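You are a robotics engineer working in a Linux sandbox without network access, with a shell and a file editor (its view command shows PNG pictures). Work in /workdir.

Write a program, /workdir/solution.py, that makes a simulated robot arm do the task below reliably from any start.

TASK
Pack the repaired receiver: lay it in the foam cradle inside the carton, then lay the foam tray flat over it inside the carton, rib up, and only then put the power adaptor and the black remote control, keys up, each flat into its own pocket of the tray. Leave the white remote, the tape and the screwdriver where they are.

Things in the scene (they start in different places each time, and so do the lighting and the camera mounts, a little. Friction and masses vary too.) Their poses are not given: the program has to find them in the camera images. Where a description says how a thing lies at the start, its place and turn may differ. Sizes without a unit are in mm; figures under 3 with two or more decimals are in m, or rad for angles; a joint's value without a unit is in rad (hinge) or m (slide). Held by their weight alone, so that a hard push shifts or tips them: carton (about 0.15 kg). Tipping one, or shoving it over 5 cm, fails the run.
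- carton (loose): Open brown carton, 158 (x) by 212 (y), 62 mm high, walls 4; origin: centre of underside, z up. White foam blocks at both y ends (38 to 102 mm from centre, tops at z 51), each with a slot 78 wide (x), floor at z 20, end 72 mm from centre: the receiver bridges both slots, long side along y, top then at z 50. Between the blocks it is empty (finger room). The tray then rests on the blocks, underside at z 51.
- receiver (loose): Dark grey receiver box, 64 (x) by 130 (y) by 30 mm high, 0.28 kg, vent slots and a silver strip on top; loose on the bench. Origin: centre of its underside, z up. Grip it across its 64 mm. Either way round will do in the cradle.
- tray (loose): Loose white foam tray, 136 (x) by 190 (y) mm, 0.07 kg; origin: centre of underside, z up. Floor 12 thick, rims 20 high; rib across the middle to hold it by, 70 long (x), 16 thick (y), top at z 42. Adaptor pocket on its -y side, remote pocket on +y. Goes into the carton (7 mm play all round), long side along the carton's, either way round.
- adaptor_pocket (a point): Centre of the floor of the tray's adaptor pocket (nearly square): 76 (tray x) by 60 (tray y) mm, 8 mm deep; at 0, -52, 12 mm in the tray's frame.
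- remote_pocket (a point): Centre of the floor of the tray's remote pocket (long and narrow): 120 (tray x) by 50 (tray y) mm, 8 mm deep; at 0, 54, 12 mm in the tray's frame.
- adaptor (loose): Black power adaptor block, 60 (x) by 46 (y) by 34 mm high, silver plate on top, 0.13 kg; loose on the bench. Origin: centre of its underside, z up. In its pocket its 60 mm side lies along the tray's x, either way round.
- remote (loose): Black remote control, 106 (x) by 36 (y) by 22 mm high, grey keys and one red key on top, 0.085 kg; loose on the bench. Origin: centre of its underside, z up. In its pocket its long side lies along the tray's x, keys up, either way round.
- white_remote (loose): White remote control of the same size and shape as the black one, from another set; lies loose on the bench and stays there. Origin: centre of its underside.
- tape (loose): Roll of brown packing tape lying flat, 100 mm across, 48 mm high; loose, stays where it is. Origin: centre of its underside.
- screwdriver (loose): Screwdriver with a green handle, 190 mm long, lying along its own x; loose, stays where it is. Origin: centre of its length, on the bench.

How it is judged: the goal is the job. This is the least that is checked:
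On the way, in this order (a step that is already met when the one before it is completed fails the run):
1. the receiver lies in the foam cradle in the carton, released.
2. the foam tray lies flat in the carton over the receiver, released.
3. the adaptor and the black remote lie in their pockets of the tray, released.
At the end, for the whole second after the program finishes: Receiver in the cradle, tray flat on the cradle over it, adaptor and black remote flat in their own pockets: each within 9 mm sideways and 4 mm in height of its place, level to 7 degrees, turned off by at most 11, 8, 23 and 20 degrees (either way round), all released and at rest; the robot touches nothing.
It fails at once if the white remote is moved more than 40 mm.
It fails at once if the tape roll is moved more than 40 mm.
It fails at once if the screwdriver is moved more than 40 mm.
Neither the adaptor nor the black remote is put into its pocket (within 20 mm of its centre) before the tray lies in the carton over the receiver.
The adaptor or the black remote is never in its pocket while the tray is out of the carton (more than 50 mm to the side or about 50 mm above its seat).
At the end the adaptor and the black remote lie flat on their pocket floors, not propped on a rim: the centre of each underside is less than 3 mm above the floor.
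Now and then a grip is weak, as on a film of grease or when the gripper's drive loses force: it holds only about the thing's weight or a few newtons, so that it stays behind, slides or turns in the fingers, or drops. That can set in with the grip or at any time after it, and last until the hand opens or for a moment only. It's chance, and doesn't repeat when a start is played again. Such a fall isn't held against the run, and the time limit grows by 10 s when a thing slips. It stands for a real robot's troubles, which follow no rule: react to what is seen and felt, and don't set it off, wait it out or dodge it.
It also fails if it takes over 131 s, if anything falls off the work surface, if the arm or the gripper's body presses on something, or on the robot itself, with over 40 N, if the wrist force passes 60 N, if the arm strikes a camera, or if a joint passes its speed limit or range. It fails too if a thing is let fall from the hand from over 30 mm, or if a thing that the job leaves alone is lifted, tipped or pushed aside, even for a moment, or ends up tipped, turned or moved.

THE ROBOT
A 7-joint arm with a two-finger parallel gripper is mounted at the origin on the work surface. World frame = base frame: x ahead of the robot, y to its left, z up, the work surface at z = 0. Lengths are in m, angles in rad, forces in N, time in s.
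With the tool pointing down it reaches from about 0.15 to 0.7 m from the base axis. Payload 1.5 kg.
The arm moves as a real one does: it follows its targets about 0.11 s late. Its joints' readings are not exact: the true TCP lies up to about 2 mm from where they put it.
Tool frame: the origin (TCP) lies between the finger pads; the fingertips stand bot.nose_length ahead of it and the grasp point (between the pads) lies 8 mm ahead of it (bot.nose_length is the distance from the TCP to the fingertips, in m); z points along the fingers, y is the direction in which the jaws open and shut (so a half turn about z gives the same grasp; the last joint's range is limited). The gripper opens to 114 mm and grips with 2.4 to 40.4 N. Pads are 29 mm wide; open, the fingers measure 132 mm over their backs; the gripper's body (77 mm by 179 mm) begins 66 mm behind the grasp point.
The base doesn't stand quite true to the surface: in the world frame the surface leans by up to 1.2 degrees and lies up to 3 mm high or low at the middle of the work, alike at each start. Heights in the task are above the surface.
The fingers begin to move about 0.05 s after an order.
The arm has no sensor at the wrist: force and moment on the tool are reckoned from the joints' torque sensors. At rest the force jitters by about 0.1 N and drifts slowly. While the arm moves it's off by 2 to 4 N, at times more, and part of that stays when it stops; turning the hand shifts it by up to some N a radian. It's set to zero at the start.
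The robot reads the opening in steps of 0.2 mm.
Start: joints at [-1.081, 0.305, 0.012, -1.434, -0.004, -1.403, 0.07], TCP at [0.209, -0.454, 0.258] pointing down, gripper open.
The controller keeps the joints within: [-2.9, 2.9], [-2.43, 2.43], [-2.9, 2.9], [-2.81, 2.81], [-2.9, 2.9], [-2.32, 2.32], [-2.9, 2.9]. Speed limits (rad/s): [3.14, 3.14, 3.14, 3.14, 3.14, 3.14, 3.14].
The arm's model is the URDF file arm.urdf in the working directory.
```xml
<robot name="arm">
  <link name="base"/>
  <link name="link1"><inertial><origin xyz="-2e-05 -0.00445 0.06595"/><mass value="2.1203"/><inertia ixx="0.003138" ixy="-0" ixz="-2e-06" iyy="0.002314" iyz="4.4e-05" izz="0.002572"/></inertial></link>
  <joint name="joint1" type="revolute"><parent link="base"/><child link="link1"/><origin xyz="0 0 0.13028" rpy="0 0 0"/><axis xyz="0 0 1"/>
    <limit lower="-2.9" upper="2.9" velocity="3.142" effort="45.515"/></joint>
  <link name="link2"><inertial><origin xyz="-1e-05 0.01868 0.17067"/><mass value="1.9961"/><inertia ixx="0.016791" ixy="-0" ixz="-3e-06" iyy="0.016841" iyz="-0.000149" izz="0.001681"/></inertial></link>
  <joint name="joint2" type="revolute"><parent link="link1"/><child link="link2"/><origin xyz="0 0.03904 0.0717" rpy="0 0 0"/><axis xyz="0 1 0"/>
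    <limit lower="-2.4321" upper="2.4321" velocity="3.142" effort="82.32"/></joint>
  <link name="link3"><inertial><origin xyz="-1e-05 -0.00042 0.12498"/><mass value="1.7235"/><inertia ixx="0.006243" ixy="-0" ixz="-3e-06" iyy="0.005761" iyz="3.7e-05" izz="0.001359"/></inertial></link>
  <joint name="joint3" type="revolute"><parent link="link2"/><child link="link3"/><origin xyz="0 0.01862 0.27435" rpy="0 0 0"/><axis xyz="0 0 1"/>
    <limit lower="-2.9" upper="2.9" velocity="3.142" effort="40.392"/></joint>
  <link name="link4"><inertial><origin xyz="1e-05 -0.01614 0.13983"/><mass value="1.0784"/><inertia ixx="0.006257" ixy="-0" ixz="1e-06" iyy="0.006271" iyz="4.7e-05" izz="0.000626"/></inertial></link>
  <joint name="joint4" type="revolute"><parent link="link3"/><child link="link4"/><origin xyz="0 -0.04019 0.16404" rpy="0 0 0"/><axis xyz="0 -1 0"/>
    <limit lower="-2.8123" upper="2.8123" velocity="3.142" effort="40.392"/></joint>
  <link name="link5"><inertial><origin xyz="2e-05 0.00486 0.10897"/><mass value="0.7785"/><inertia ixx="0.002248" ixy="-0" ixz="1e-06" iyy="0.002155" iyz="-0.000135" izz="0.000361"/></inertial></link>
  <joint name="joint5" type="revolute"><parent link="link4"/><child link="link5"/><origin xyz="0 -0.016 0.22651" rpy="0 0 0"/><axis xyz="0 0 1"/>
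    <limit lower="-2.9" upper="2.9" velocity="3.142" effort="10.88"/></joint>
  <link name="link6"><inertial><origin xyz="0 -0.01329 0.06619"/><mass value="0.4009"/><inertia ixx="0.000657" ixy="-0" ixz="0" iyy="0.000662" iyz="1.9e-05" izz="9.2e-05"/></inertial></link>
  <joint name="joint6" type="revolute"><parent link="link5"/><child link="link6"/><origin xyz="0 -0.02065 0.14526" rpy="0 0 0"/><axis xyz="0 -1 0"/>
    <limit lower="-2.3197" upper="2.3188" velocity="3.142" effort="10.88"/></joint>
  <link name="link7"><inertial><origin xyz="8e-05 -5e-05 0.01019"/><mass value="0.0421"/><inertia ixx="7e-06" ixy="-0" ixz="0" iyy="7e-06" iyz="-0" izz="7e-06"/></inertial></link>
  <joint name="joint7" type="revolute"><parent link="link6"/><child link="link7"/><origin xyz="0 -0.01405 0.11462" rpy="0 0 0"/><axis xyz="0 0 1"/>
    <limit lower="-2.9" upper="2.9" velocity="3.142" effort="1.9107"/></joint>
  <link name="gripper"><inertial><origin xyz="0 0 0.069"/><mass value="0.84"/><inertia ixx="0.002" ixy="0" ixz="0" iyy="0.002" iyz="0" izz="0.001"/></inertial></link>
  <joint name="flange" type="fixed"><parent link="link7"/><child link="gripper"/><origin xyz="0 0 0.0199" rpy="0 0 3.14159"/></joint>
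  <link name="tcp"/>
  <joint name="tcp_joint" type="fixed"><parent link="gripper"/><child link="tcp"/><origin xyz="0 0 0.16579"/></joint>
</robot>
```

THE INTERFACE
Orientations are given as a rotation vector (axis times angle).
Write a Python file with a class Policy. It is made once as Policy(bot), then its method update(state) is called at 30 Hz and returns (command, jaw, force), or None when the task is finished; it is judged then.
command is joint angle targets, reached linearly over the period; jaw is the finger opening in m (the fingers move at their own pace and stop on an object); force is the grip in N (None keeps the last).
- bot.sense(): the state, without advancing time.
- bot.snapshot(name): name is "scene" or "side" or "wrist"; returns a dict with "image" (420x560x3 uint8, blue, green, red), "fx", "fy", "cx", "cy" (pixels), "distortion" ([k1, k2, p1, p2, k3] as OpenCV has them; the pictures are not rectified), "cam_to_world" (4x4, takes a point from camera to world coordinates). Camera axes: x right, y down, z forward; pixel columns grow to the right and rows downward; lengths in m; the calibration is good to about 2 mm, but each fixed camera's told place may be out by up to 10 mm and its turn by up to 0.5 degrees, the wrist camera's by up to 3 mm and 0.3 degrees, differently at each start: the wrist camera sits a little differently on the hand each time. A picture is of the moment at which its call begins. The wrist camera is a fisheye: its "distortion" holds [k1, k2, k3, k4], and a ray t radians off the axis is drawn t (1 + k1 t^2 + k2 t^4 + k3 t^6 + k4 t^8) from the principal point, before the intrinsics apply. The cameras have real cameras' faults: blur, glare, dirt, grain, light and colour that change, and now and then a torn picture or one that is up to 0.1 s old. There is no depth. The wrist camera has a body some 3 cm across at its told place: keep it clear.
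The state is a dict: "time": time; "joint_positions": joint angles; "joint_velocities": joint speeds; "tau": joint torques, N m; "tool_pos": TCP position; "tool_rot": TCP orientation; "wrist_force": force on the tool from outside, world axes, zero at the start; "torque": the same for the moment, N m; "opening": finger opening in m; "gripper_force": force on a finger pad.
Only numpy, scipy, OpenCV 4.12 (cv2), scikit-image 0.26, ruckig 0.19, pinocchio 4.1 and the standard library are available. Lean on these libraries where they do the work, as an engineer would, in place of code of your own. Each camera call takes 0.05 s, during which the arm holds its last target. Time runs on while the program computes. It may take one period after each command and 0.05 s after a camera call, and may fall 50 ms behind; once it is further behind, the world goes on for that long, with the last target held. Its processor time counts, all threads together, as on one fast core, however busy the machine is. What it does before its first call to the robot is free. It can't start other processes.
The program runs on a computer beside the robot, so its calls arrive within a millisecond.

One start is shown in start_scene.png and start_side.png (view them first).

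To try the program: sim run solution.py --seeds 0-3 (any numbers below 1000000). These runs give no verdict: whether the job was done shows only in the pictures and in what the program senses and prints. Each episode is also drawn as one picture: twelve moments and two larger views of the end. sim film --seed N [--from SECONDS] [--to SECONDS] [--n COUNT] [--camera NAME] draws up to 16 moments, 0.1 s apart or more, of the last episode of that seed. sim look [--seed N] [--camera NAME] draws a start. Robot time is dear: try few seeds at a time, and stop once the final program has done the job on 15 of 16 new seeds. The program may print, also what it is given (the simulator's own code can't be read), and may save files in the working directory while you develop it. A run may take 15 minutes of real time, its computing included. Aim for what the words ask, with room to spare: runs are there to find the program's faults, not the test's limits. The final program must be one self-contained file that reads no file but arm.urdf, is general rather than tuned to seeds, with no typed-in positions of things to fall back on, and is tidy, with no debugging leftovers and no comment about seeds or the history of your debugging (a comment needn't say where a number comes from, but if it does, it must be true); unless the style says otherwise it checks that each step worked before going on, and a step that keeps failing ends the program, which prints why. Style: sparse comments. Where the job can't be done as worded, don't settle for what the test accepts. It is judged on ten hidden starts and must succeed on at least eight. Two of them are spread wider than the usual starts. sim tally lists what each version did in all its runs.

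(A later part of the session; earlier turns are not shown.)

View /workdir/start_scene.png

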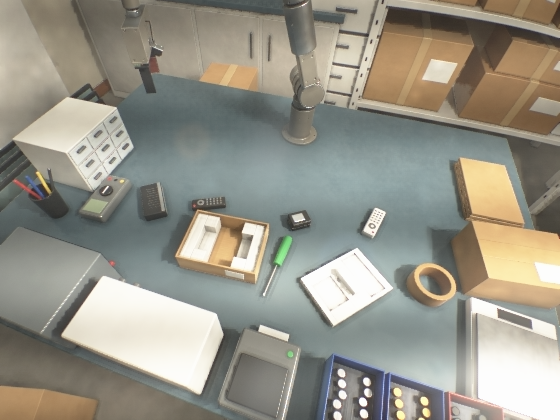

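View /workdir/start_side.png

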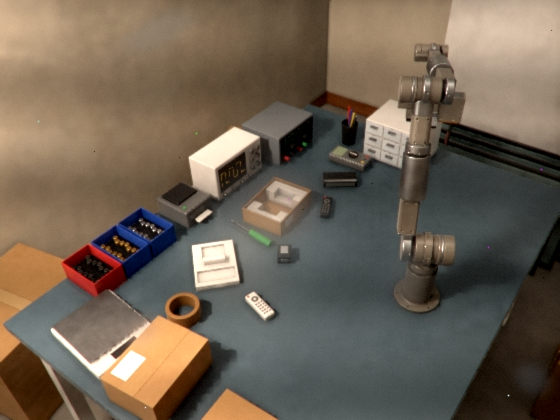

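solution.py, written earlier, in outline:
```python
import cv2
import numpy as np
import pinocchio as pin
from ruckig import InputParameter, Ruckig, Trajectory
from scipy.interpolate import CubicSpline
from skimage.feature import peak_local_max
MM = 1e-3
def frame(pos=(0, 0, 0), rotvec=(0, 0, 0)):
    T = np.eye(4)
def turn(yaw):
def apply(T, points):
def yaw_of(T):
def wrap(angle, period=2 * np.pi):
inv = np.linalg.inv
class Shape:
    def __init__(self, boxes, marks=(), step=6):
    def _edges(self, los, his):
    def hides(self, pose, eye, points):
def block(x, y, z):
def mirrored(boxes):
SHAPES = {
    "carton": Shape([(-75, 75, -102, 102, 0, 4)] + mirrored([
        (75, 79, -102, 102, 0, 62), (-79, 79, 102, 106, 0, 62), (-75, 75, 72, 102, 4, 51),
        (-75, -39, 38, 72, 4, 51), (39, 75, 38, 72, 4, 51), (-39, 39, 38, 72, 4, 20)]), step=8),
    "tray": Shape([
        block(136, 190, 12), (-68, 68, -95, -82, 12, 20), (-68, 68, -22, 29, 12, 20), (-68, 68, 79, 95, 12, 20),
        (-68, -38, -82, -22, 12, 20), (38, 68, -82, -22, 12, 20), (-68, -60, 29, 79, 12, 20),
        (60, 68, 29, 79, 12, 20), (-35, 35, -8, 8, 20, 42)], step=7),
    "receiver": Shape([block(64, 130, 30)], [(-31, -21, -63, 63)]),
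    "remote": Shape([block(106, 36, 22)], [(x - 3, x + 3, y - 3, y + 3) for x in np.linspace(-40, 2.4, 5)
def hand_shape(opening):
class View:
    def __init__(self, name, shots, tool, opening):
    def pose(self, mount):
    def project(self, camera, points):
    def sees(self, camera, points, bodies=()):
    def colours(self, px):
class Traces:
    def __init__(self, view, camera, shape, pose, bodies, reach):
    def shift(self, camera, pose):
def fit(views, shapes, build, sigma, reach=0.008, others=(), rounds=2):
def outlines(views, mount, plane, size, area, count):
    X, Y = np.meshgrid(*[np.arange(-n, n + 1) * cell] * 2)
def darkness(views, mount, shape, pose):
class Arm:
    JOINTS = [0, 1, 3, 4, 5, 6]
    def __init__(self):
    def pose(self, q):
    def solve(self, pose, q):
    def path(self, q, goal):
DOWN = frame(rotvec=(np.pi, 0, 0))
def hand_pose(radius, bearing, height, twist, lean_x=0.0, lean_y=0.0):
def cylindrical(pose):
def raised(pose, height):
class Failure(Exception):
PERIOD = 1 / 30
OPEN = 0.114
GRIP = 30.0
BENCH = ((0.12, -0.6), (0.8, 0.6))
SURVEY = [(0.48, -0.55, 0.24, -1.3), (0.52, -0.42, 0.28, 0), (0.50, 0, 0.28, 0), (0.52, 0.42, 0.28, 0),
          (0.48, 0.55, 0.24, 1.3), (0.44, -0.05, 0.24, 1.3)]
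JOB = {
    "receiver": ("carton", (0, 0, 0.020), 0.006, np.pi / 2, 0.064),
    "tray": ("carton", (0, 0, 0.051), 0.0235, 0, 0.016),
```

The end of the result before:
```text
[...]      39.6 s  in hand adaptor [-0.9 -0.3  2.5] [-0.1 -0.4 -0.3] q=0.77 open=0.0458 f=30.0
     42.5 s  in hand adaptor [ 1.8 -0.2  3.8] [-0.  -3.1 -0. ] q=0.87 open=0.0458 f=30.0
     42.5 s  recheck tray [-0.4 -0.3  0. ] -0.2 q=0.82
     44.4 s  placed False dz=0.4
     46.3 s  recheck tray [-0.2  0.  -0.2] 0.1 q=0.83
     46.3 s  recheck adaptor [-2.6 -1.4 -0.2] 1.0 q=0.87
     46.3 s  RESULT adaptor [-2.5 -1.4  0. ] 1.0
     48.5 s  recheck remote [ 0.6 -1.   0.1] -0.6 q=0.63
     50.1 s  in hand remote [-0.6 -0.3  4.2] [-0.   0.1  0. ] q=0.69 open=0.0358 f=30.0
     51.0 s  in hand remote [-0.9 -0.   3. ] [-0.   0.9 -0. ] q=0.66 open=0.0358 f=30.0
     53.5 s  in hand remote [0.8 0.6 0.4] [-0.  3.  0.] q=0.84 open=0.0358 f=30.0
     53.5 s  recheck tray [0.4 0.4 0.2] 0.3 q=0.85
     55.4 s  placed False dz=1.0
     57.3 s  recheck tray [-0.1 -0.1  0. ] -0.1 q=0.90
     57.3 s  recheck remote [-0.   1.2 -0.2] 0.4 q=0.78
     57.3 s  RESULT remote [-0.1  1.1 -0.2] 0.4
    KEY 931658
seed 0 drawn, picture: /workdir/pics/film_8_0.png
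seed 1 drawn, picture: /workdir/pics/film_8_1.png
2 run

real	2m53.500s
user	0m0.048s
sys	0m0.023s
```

View /workdir/pics/film_8_1.png

```bash
cd /workdir; cat > dev/lib.py <<'E'
import sys,pickle,glob,time;sys.path.insert(0,'/workdir')
from solution import *
np.set_printoptions(precision=4,suppress=True,linewidth=200)
def mkview(d):
    v=View.__new__(View);v.wrist=True;v.told=d['told'];v.tool=d['tool'];v.hand=hand_shape(d['opening']);v.K=d['K'];v.image=d['image'].astype(np.float32)
    v.smooth=cv2.GaussianBlur(v.image,(0,0),.6);v.size=np.array([560,420]);v.d=d;return v
def load(k):
    a,log,txt=pickle.load(open(f'/workdir/data/r_{k}.pkl','rb'));return [mkview(d) for d in a],log,txt
def draw(v,mount,bodies,k=2):
    im=cv2.resize(v.image.clip(0,255).astype(np.uint8),None,fx=k,fy=k,interpolation=cv2.INTER_CUBIC);cam=v.pose(mount)
    for s,p in bodies:
        P=apply(p,s.points);P=P[v.sees(cam,P,bodies)]
        for u in v.project(cam,P): cv2.circle(im,tuple(((u*k+(k-1)/2)*16).astype(int).tolist()),12,(0,0,255),-1,cv2.LINE_AA,4)
    return im
def sheet(ims,n,f='m.png'):
    ims=list(ims)
    while len(ims)%n: ims.append(ims[0]*0)
    cv2.imwrite('/workdir/'+f,np.vstack([np.hstack(ims[i:i+n]) for i in range(0,len(ims),n)]))
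def raw(v):
    im=v.image.astype(np.uint8).copy();cv2.putText(im,'%.1f'%v.d['t'],(5,410),0,.8,(0,255,255),2);return im
E
cd dev; python3 -c "
from lib import *
V,log,_=load(931658);sheet([raw(v)[:340] for v in V[7:]],4,'m.png')
for st,q,j in log:
    if 14.3<st['time']<17.5: print('%.2f'%st['time'],st['tool_pos'][2].round(4),st['wrist_force'].round(1),round(st['opening'],4),round(st['gripper_force'],1))
V,log,_=load(926867);sheet([raw(v)[:340] for v in V],4,'m0.png')
for st,q,j in log:
    if 14.5<st['time']<22.2 and round(st['time']*30)%2: print('%.2f'%st['time'],st['tool_pos'][2].round(4),st['wrist_force'].round(1),st['torque'].round(2),round(st['opening'],4),round(st['gripper_force'],1))
"
```

View /workdir/m.png

View /workdir/m0.png

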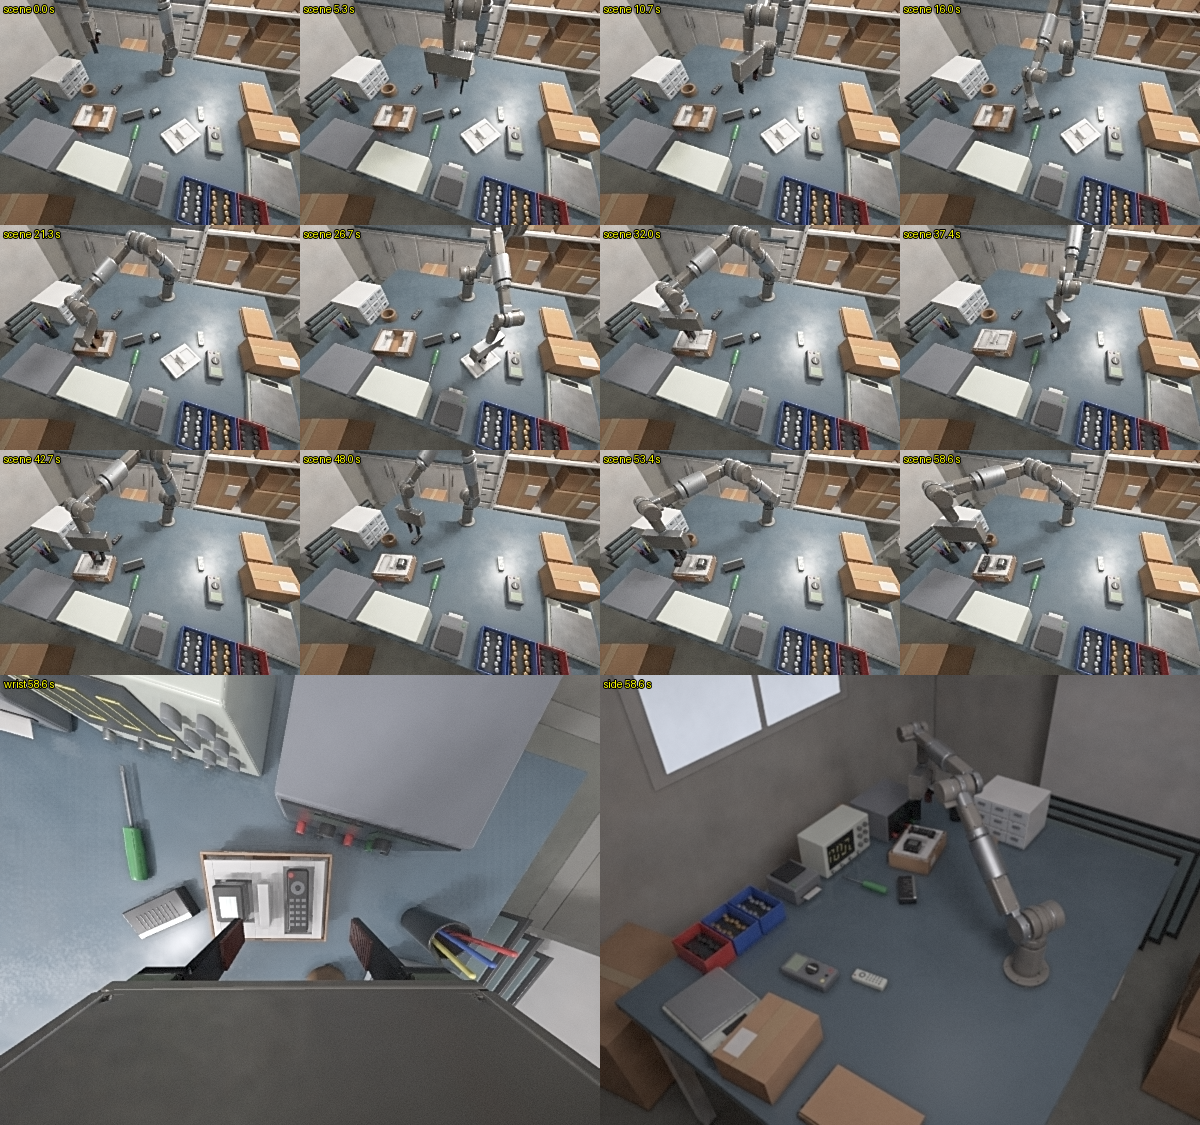

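```text
14.31 0.034 [-4.2  5.7 -0.3] 0.082 0.0
14.34 0.0309 [-4.6  5.  -0. ] 0.082 0.0
14.38 0.0282 [-4.6  5.8 -1.4] 0.082 0.0
14.41 0.0261 [-4.2  6.5 -0.4] 0.082 0.0
14.44 0.0247 [-4.6  6.2 -1.8] 0.082 0.0
14.47 0.0239 [-4.3  6.  -1.2] 0.082 0.0
14.51 0.0236 [-4.1  6.3 -1.1] 0.082 0.0
14.54 0.0235 [-4.   6.6 -0.8] 0.082 0.0
14.57 0.0235 [-3.9  6.5 -0.8] 0.082 0.0
14.61 0.0235 [-3.9  6.6 -0.7] 0.082 0.0
14.64 0.0235 [-4.   6.8 -0.7] 0.082 0.0
14.68 0.0235 [-3.8  6.7 -0.9] 0.0816 0.0
14.71 0.0235 [-3.7  6.7 -0.7] 0.0796 0.0
14.74 0.0235 [-3.8  6.5 -0.5] 0.0766 0.0
14.78 0.0235 [-3.7  6.6 -0.8] 0.0733 0.0
14.81 0.0235 [-3.6  6.5 -0.8] 0.0697 0.0
14.84 0.0235 [-3.7  6.8 -0.6] 0.0662 0.0
14.88 0.0235 [-3.7  6.9 -0.7] 0.064 29.9
14.91 0.0235 [-4.   6.9 -0.7] 0.064 29.9
14.94 0.0235 [-4.   7.  -0.7] 0.064 29.9
14.97 0.0235 [-3.8  6.8 -0.7] 0.064 29.9
15.01 0.0235 [-3.9  6.7 -0.8] 0.064 29.9
15.04 0.0235 [-3.8  6.8 -0.7] 0.064 29.9
15.07 0.0235 [-3.3  6.6 -0.6] 0.064 20.0
15.11 0.0235 [-3.5  6.2 -0.4] 0.064 14.9
15.14 0.0235 [-3.5  6.3 -0.3] 0.064 13.9
15.32 0.0235 [-3.4  6.3 -0.4] 0.064 13.6
15.36 0.0235 [-3.5  6.3 -0.4] 0.064 13.6
15.39 0.0235 [-3.6  6.3 -0.4] 0.064 13.6
15.43 0.0235 [-3.4  6.2 -0.4] 0.064 13.6
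15.46 0.0235 [-3.4  6.1 -0.3] 0.064 13.6
15.49 0.0235 [-2.6  6.1 -1. ] 0.064 13.6
15.53 0.0236 [-1.9  6.4 -2.3] 0.064 13.6
15.56 0.0243 [-3.4  5.3 -3. ] 0.064 13.6
15.59 0.0259 [-4.6  5.4 -3.4] 0.064 13.6
15.62 0.0286 [-5.6  5.8 -2.5] 0.064 13.6
15.66 0.0315 [-5.   5.9 -2.5] 0.064 13.6
15.69 0.0346 [-4.   6.2 -1.9] 0.064 13.6
15.72 0.0373 [-4.9  6.2 -1.4] 0.0638 13.6
15.76 0.0393 [-4.   7.7 -1.5] 0.0638 13.6
15.79 0.0406 [-4.3  6.  -2.1] 0.0638 13.6
15.82 0.0414 [-4.6  6.5 -2.5] 0.0638 13.6
15.86 0.0419 [-5.5  6.2 -2.5] 0.0638 13.6
15.89 0.0421 [-5.5  6.  -2.9] 0.0638 13.6
15.93 0.0423 [-5.5  6.6 -2.7] 0.0638 13.6
15.96 0.0425 [-5.6  6.2 -2.5] 0.0638 13.6
16.14 0.0431 [-5.4  5.1 -2. ] 0.0636 13.6
16.18 0.0432 [-5.6  5.2 -1.9] 0.0636 13.6
16.21 0.0432 [-5.7  5.2 -1.8] 0.0636 13.6
16.24 0.0433 [-5.8  5.5 -1.6] 0.0636 13.6
16.27 0.0436 [-5.6  6.2 -2.2] 0.0636 13.6
16.31 0.0443 [-4.8  6.  -2.9] 0.0634 13.6
16.34 0.0458 [-4.5  5.4  4.9] 0.0608 7.0
16.38 0.0488 [-4.2  4.  -1.2] 0.0534 0.0
16.41 0.0523 [-3.4  5.4 -0.9] 0.0458 0.0
16.44 0.0568 [-4.2  7.  -1.5] 0.0382 0.0
16.48 0.0623 [-4.8  5.7 -2.3] 0.0306 0.0
16.51 0.0684 [-4.3  5.1 -0.8] 0.0232 0.0
16.54 0.0748 [-4.   6.6 -0.1] 0.0156 0.0
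16.57 0.0814 [-3.8  6.4  0. ] 0.0085 0.0
16.61 0.0877 [-4.2  6.6 -0.3] 0.0041 0.0
16.64 0.0937 [-4.   6.3 -0. ] 0.0022 0.0
16.68 0.0989 [-5.3  5.   0.9] 0.0011 0.0
16.71 0.103 [-4.   5.8  0.9] 0.0004 0.0
16.74 0.106 [-3.7  6.   0.3] 0.0004 0.0
16.77 0.1078 [-3.   5.2 -0.9] 0.0004 0.0
16.81 0.1086 [-4.4  5.  -0.4] 0.0004 0.0
16.84 0.1089 [-3.9  6.1 -0.5] 0.0004 0.0
16.88 0.1088 [-3.6  6.  -1.4] 0.0004 0.0
16.91 0.109 [-3.6  5.7 -1.8] 0.0004 0.0
16.94 0.1095 [-3.9  6.5 -1.1] 0.0004 0.0
16.98 0.1103 [-6.2  6.2 -0.5] 0.0004 0.0
17.01 0.111 [-4.3  6.3 -0.2] 0.0004 0.0
17.04 0.1113 [-4.   7.4  0.4] 0.0004 0.0
17.07 0.1115 [-4.2  7.2 -0.6] 0.0004 0.0
17.11 0.1115 [-4.3  7.7 -0.2] 0.0004 0.0
17.14 0.1116 [-4.9  7.9 -0.1] 0.0004 0.0
17.18 0.1117 [-3.3  7.7 -1.1] 0.0004 0.0
17.21 0.1118 [-4.3  8.  -0.6] 0.0004 0.0
17.24 0.1119 [-4.1  6.4 -0.4] 0.0004 0.0
17.27 0.112 [-3.5  6.5  0.6] 0.0004 0.0
17.31 0.1121 [-2.4  7.3 -2.2] 0.0004 0.0
17.34 0.1121 [-2.9  6.2 -2.6] 0.0004 0.0
17.38 0.1122 [-3.7  6.2 -0.7] 0.0004 0.0
17.41 0.1123 [-3.9  6.6 -0.2] 0.0004 0.0
17.44 0.1123 [-3.3  7.6 -1. ] 0.0004 0.0
17.48 0.1124 [-3.4  7.  -0.7] 0.0004 0.0
14.58 0.0733 [-0.7 -9.7 -0.8] [-1.67  0.17  0.36] 0.082 0.0
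14.62 0.073 [ -0.6 -10.1  -0.5] [-1.71  0.14  0.37] 0.082 0.0
14.78 0.0631 [ 0.2 -8.9 -0.4] [-1.52 -0.02  0.35] 0.082 0.0
14.82 0.0599 [-0.3 -9.8 -0.4] [-1.66  0.08  0.37] 0.082 0.0
14.98 0.0432 [-1.2 -8.7 -1.1] [-1.48  0.21  0.31] 0.082 0.0
15.02 0.0399 [ 0.1 -9.  -0.7] [-1.51 -0.02  0.34] 0.082 0.0
15.18 0.0254 [-0.5 -9.3 -0.7] [-1.62  0.13  0.35] 0.082 0.0
15.22 0.0241 [-0.3 -9.8 -0.3] [-1.68  0.14  0.37] 0.082 0.0
15.38 0.0228 [ -0.6 -10.2  -0.9] [-1.72  0.12  0.37] 0.082 0.0
15.42 0.0228 [-0.8 -9.9 -1. ] [-1.66  0.12  0.36] 0.082 0.0
15.58 0.0228 [ -0.4 -10.1  -1.1] [-1.73  0.09  0.38] 0.0697 0.0
15.62 0.0228 [ -0.3 -10.1  -0.9] [-1.7   0.07  0.38] 0.0662 0.0
15.78 0.0228 [ 0.9 -9.1 -2.4] [-1.56 -0.1   0.36] 0.064 29.9
15.82 0.0228 [ 0.6 -9.2 -2.1] [-1.56 -0.08  0.36] 0.064 29.9
16.10 0.0228 [ 0.8 -8.9 -2.2] [-1.51 -0.07  0.35] 0.064 29.9
16.17 0.0228 [ 0.8 -9.2 -2.6] [-1.53 -0.13  0.34] 0.064 29.9
16.23 0.0228 [ 0.7 -9.3 -2.2] [-1.54 -0.1   0.35] 0.064 29.9
16.30 0.023 [ 1.3 -8.8 -5.1] [-1.5  -0.12  0.37] 0.064 29.9
16.37 0.0259 [-1.4 -9.3 -4.6] [-1.52  0.24  0.34] 0.064 29.9
16.43 0.0314 [-0.2 -9.8 -4. ] [-1.56 -0.02  0.39] 0.064 29.9
16.50 0.0373 [ 0.6 -8.6 -3.6] [-1.45 -0.11  0.35] 0.064 29.9
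16.57 0.0405 [ 1.  -8.  -3.2] [-1.38 -0.09  0.33] 0.064 29.9
16.63 0.0416 [-0.9 -8.1 -4. ] [-1.33  0.17  0.28] 0.064 29.9
16.70 0.0419 [-1.2 -8.2 -4. ] [-1.37  0.21  0.28] 0.064 29.9
16.77 0.042 [-1.  -8.8 -4.7] [-1.42  0.13  0.31] 0.064 29.9
16.98 0.0426 [ 0.5 -9.8 -3.7] [-1.67 -0.04  0.38] 0.064 29.9
17.02 0.0426 [ 0.3 -9.9 -3.8] [-1.67 -0.02  0.38] 0.064 29.9
17.18 0.0475 [-0.3 -8.7 -6.1] [-1.43  0.01  0.33] 0.064 29.9
17.22 0.051 [-0.7 -9.4 -4.9] [-1.58  0.14  0.34] 0.064 29.9
17.38 0.08 [  0.6 -10.3  -4.1] [-1.71 -0.08  0.4 ] 0.064 29.9
17.42 0.0864 [-0.7 -9.4 -3.9] [-1.56  0.11  0.34] 0.064 29.9
17.58 0.1063 [-0.8 -8.9 -4.7] [-1.47  0.08  0.31] 0.064 29.9
17.62 0.1073 [-1.2 -9.2 -5.1] [-1.5   0.16  0.32] 0.064 29.9
17.78 0.1091 [-2.5 -8.6 -2.6] [-1.44  0.39  0.29] 0.064 29.9
17.82 0.1095 [-1.9 -9.  -3.4] [-1.46  0.29  0.28] 0.064 29.9
17.98 0.1105 [ -2.2 -10.1  -2.4] [-1.73  0.34  0.39] 0.064 29.9
18.02 0.1107 [-1.5 -9.8 -3.2] [-1.66  0.19  0.4 ] 0.064 29.9
18.18 0.1115 [-3.9 -9.4 -4.5] [-1.57  0.65  0.4 ] 0.064 29.9
18.22 0.1116 [ -3.3 -10.5  -3.8] [-1.75  0.56  0.45] 0.064 29.9
18.38 0.1121 [-2.8 -8.3 -2.6] [-1.45  0.58  0.41] 0.064 29.9
18.42 0.1122 [-5.1 -9.1 -2.7] [-1.57  0.91  0.47] 0.064 29.9
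18.58 0.1123 [-3.9 -7.8 -3.8] [-1.38  0.72  0.43] 0.064 29.9
18.62 0.1121 [-6.2 -6.9 -4.4] [-1.26  1.09  0.45] 0.064 29.9
18.78 0.1116 [-4.2 -6.5 -3.7] [-1.15  0.78  0.39] 0.064 29.9
18.82 0.1116 [-5.1 -7.1 -4. ] [-1.27  0.89  0.43] 0.064 29.9
18.98 0.1112 [-4.2 -8.7 -4.1] [-1.52  0.72  0.46] 0.064 29.9
19.02 0.1111 [-4.2 -9.  -3.8] [-1.55  0.73  0.47] 0.064 29.9
19.30 0.1102 [-4.6 -7.2 -3.9] [-1.24  0.77  0.4 ] 0.064 29.9
19.37 0.11 [-5.1 -7.7 -4.3] [-1.33  0.85  0.43] 0.064 29.9
19.43 0.1096 [-5.1 -7.4 -3.7] [-1.3   0.84  0.42] 0.064 29.9
19.50 0.1083 [-4.5 -6.9 -3.1] [-1.21  0.77  0.39] 0.064 29.9
19.57 0.105 [-2.9 -6.4 -2.7] [-1.08  0.6   0.36] 0.064 29.9
19.63 0.1005 [-4.8 -6.5 -2.3] [-1.11  0.9   0.39] 0.064 29.9
19.70 0.0956 [-6.  -8.8 -2.6] [-1.47  1.06  0.46] 0.064 29.9
19.77 0.0911 [-4.9 -7.3 -3.3] [-1.25  0.88  0.42] 0.064 29.9
19.83 0.0871 [-4.8 -7.3 -3.6] [-1.26  0.85  0.42] 0.064 29.9
19.90 0.083 [-4.4 -7.3 -2.7] [-1.24  0.79  0.4 ] 0.064 29.9
19.97 0.0789 [-5.5 -7.  -2.5] [-1.17  1.02  0.42] 0.064 29.9
20.03 0.0749 [-5.2 -6.7 -2.8] [-1.12  0.96  0.41] 0.064 29.9
20.10 0.0708 [-4.9 -7.1 -2.9] [-1.18  0.88  0.4 ] 0.064 29.9
20.17 0.0668 [-4.8 -7.5 -2.7] [-1.26  0.86  0.42] 0.064 29.9
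20.23 0.0628 [-5.4 -8.4 -4. ] [-1.43  0.93  0.47] 0.064 29.9
20.30 0.059 [-5.1 -7.5 -2.9] [-1.26  0.91  0.43] 0.064 29.9
20.37 0.0562 [-5.6 -9.3 -3.2] [-1.57  1.    0.52] 0.064 29.9
20.43 0.0553 [-4.  -8.8 -3.6] [-1.5   0.73  0.46] 0.064 29.9
20.50 0.0553 [-4.  -8.6 -3.5] [-1.48  0.72  0.45] 0.064 29.9
20.57 0.0553 [-3.8 -8.4 -3.5] [-1.45  0.67  0.44] 0.064 29.9
20.63 0.0553 [-3.8 -8.4 -3.6] [-1.43  0.67  0.44] 0.064 29.9
20.70 0.0552 [-3.8 -8.1 -3.4] [-1.39  0.66  0.43] 0.064 29.9
20.77 0.0545 [-4.2 -7.6 -2.6] [-1.3   0.78  0.41] 0.064 29.9
20.83 0.0536 [-4.5 -8.3 -2.2] [-1.38  0.83  0.44] 0.064 29.9
20.90 0.0527 [-5.4 -7.9 -3.4] [-1.35  0.95  0.45] 0.064 29.9
20.97 0.0519 [-5.1 -7.6 -3.3] [-1.3   0.91  0.43] 0.064 29.9
21.03 0.0511 [-4.9 -7.2 -3.3] [-1.24  0.86  0.41] 0.064 29.9
21.10 0.0502 [-5.2 -7.5 -2.9] [-1.3   0.92  0.43] 0.064 29.9
21.17 0.0494 [-5.4 -7.4 -2.4] [-1.25  0.97  0.43] 0.064 29.9
21.23 0.0486 [-5.1 -7.6 -2. ] [-1.27  0.97  0.44] 0.064 29.9
21.30 0.0478 [-5.9 -6.5 -2.7] [-1.11  1.07  0.42] 0.064 29.9
21.37 0.047 [-5.6 -6.7 -1.6] [-1.12  1.05  0.41] 0.064 29.9
21.43 0.0462 [-4.8 -6.2 -2.7] [-1.03  0.86  0.36] 0.064 29.9
21.50 0.0455 [-4.9 -5.8 -2.1] [-1.07  0.91  0.37] 0.064 29.9
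21.57 0.0454 [-5.1 -6.1 -1.8] [-1.18  1.01  0.35] 0.064 29.9
21.63 0.0455 [-4.9 -6.9 -2.4] [-1.21  0.82  0.41] 0.0664 0.0
21.70 0.0456 [-5.  -6.8 -2. ] [-1.18  0.84  0.4 ] 0.0725 0.0
21.77 0.0456 [-4.5 -6.1 -1.3] [-1.08  0.78  0.36] 0.0751 0.0
21.83 0.0455 [-4.7 -6.1 -1.1] [-1.07  0.81  0.36] 0.0757 0.0
21.90 0.0456 [-4.6 -6.9 -0.7] [-1.19  0.8   0.39] 0.0759 0.0
21.97 0.0456 [-5.1 -6.6 -0.9] [-1.12  0.9   0.38] 0.0759 0.0
22.03 0.0455 [-5.  -6.4 -0.5] [-1.11  0.9   0.39] 0.0759 0.0
22.10 0.0456 [-5.1 -7.  -0.5] [-1.2   0.89  0.41] 0.0759 0.0
22.17 0.0459 [-4.8 -7.7 -1.9] [-1.31  0.82  0.43] 0.0759 0.0
```

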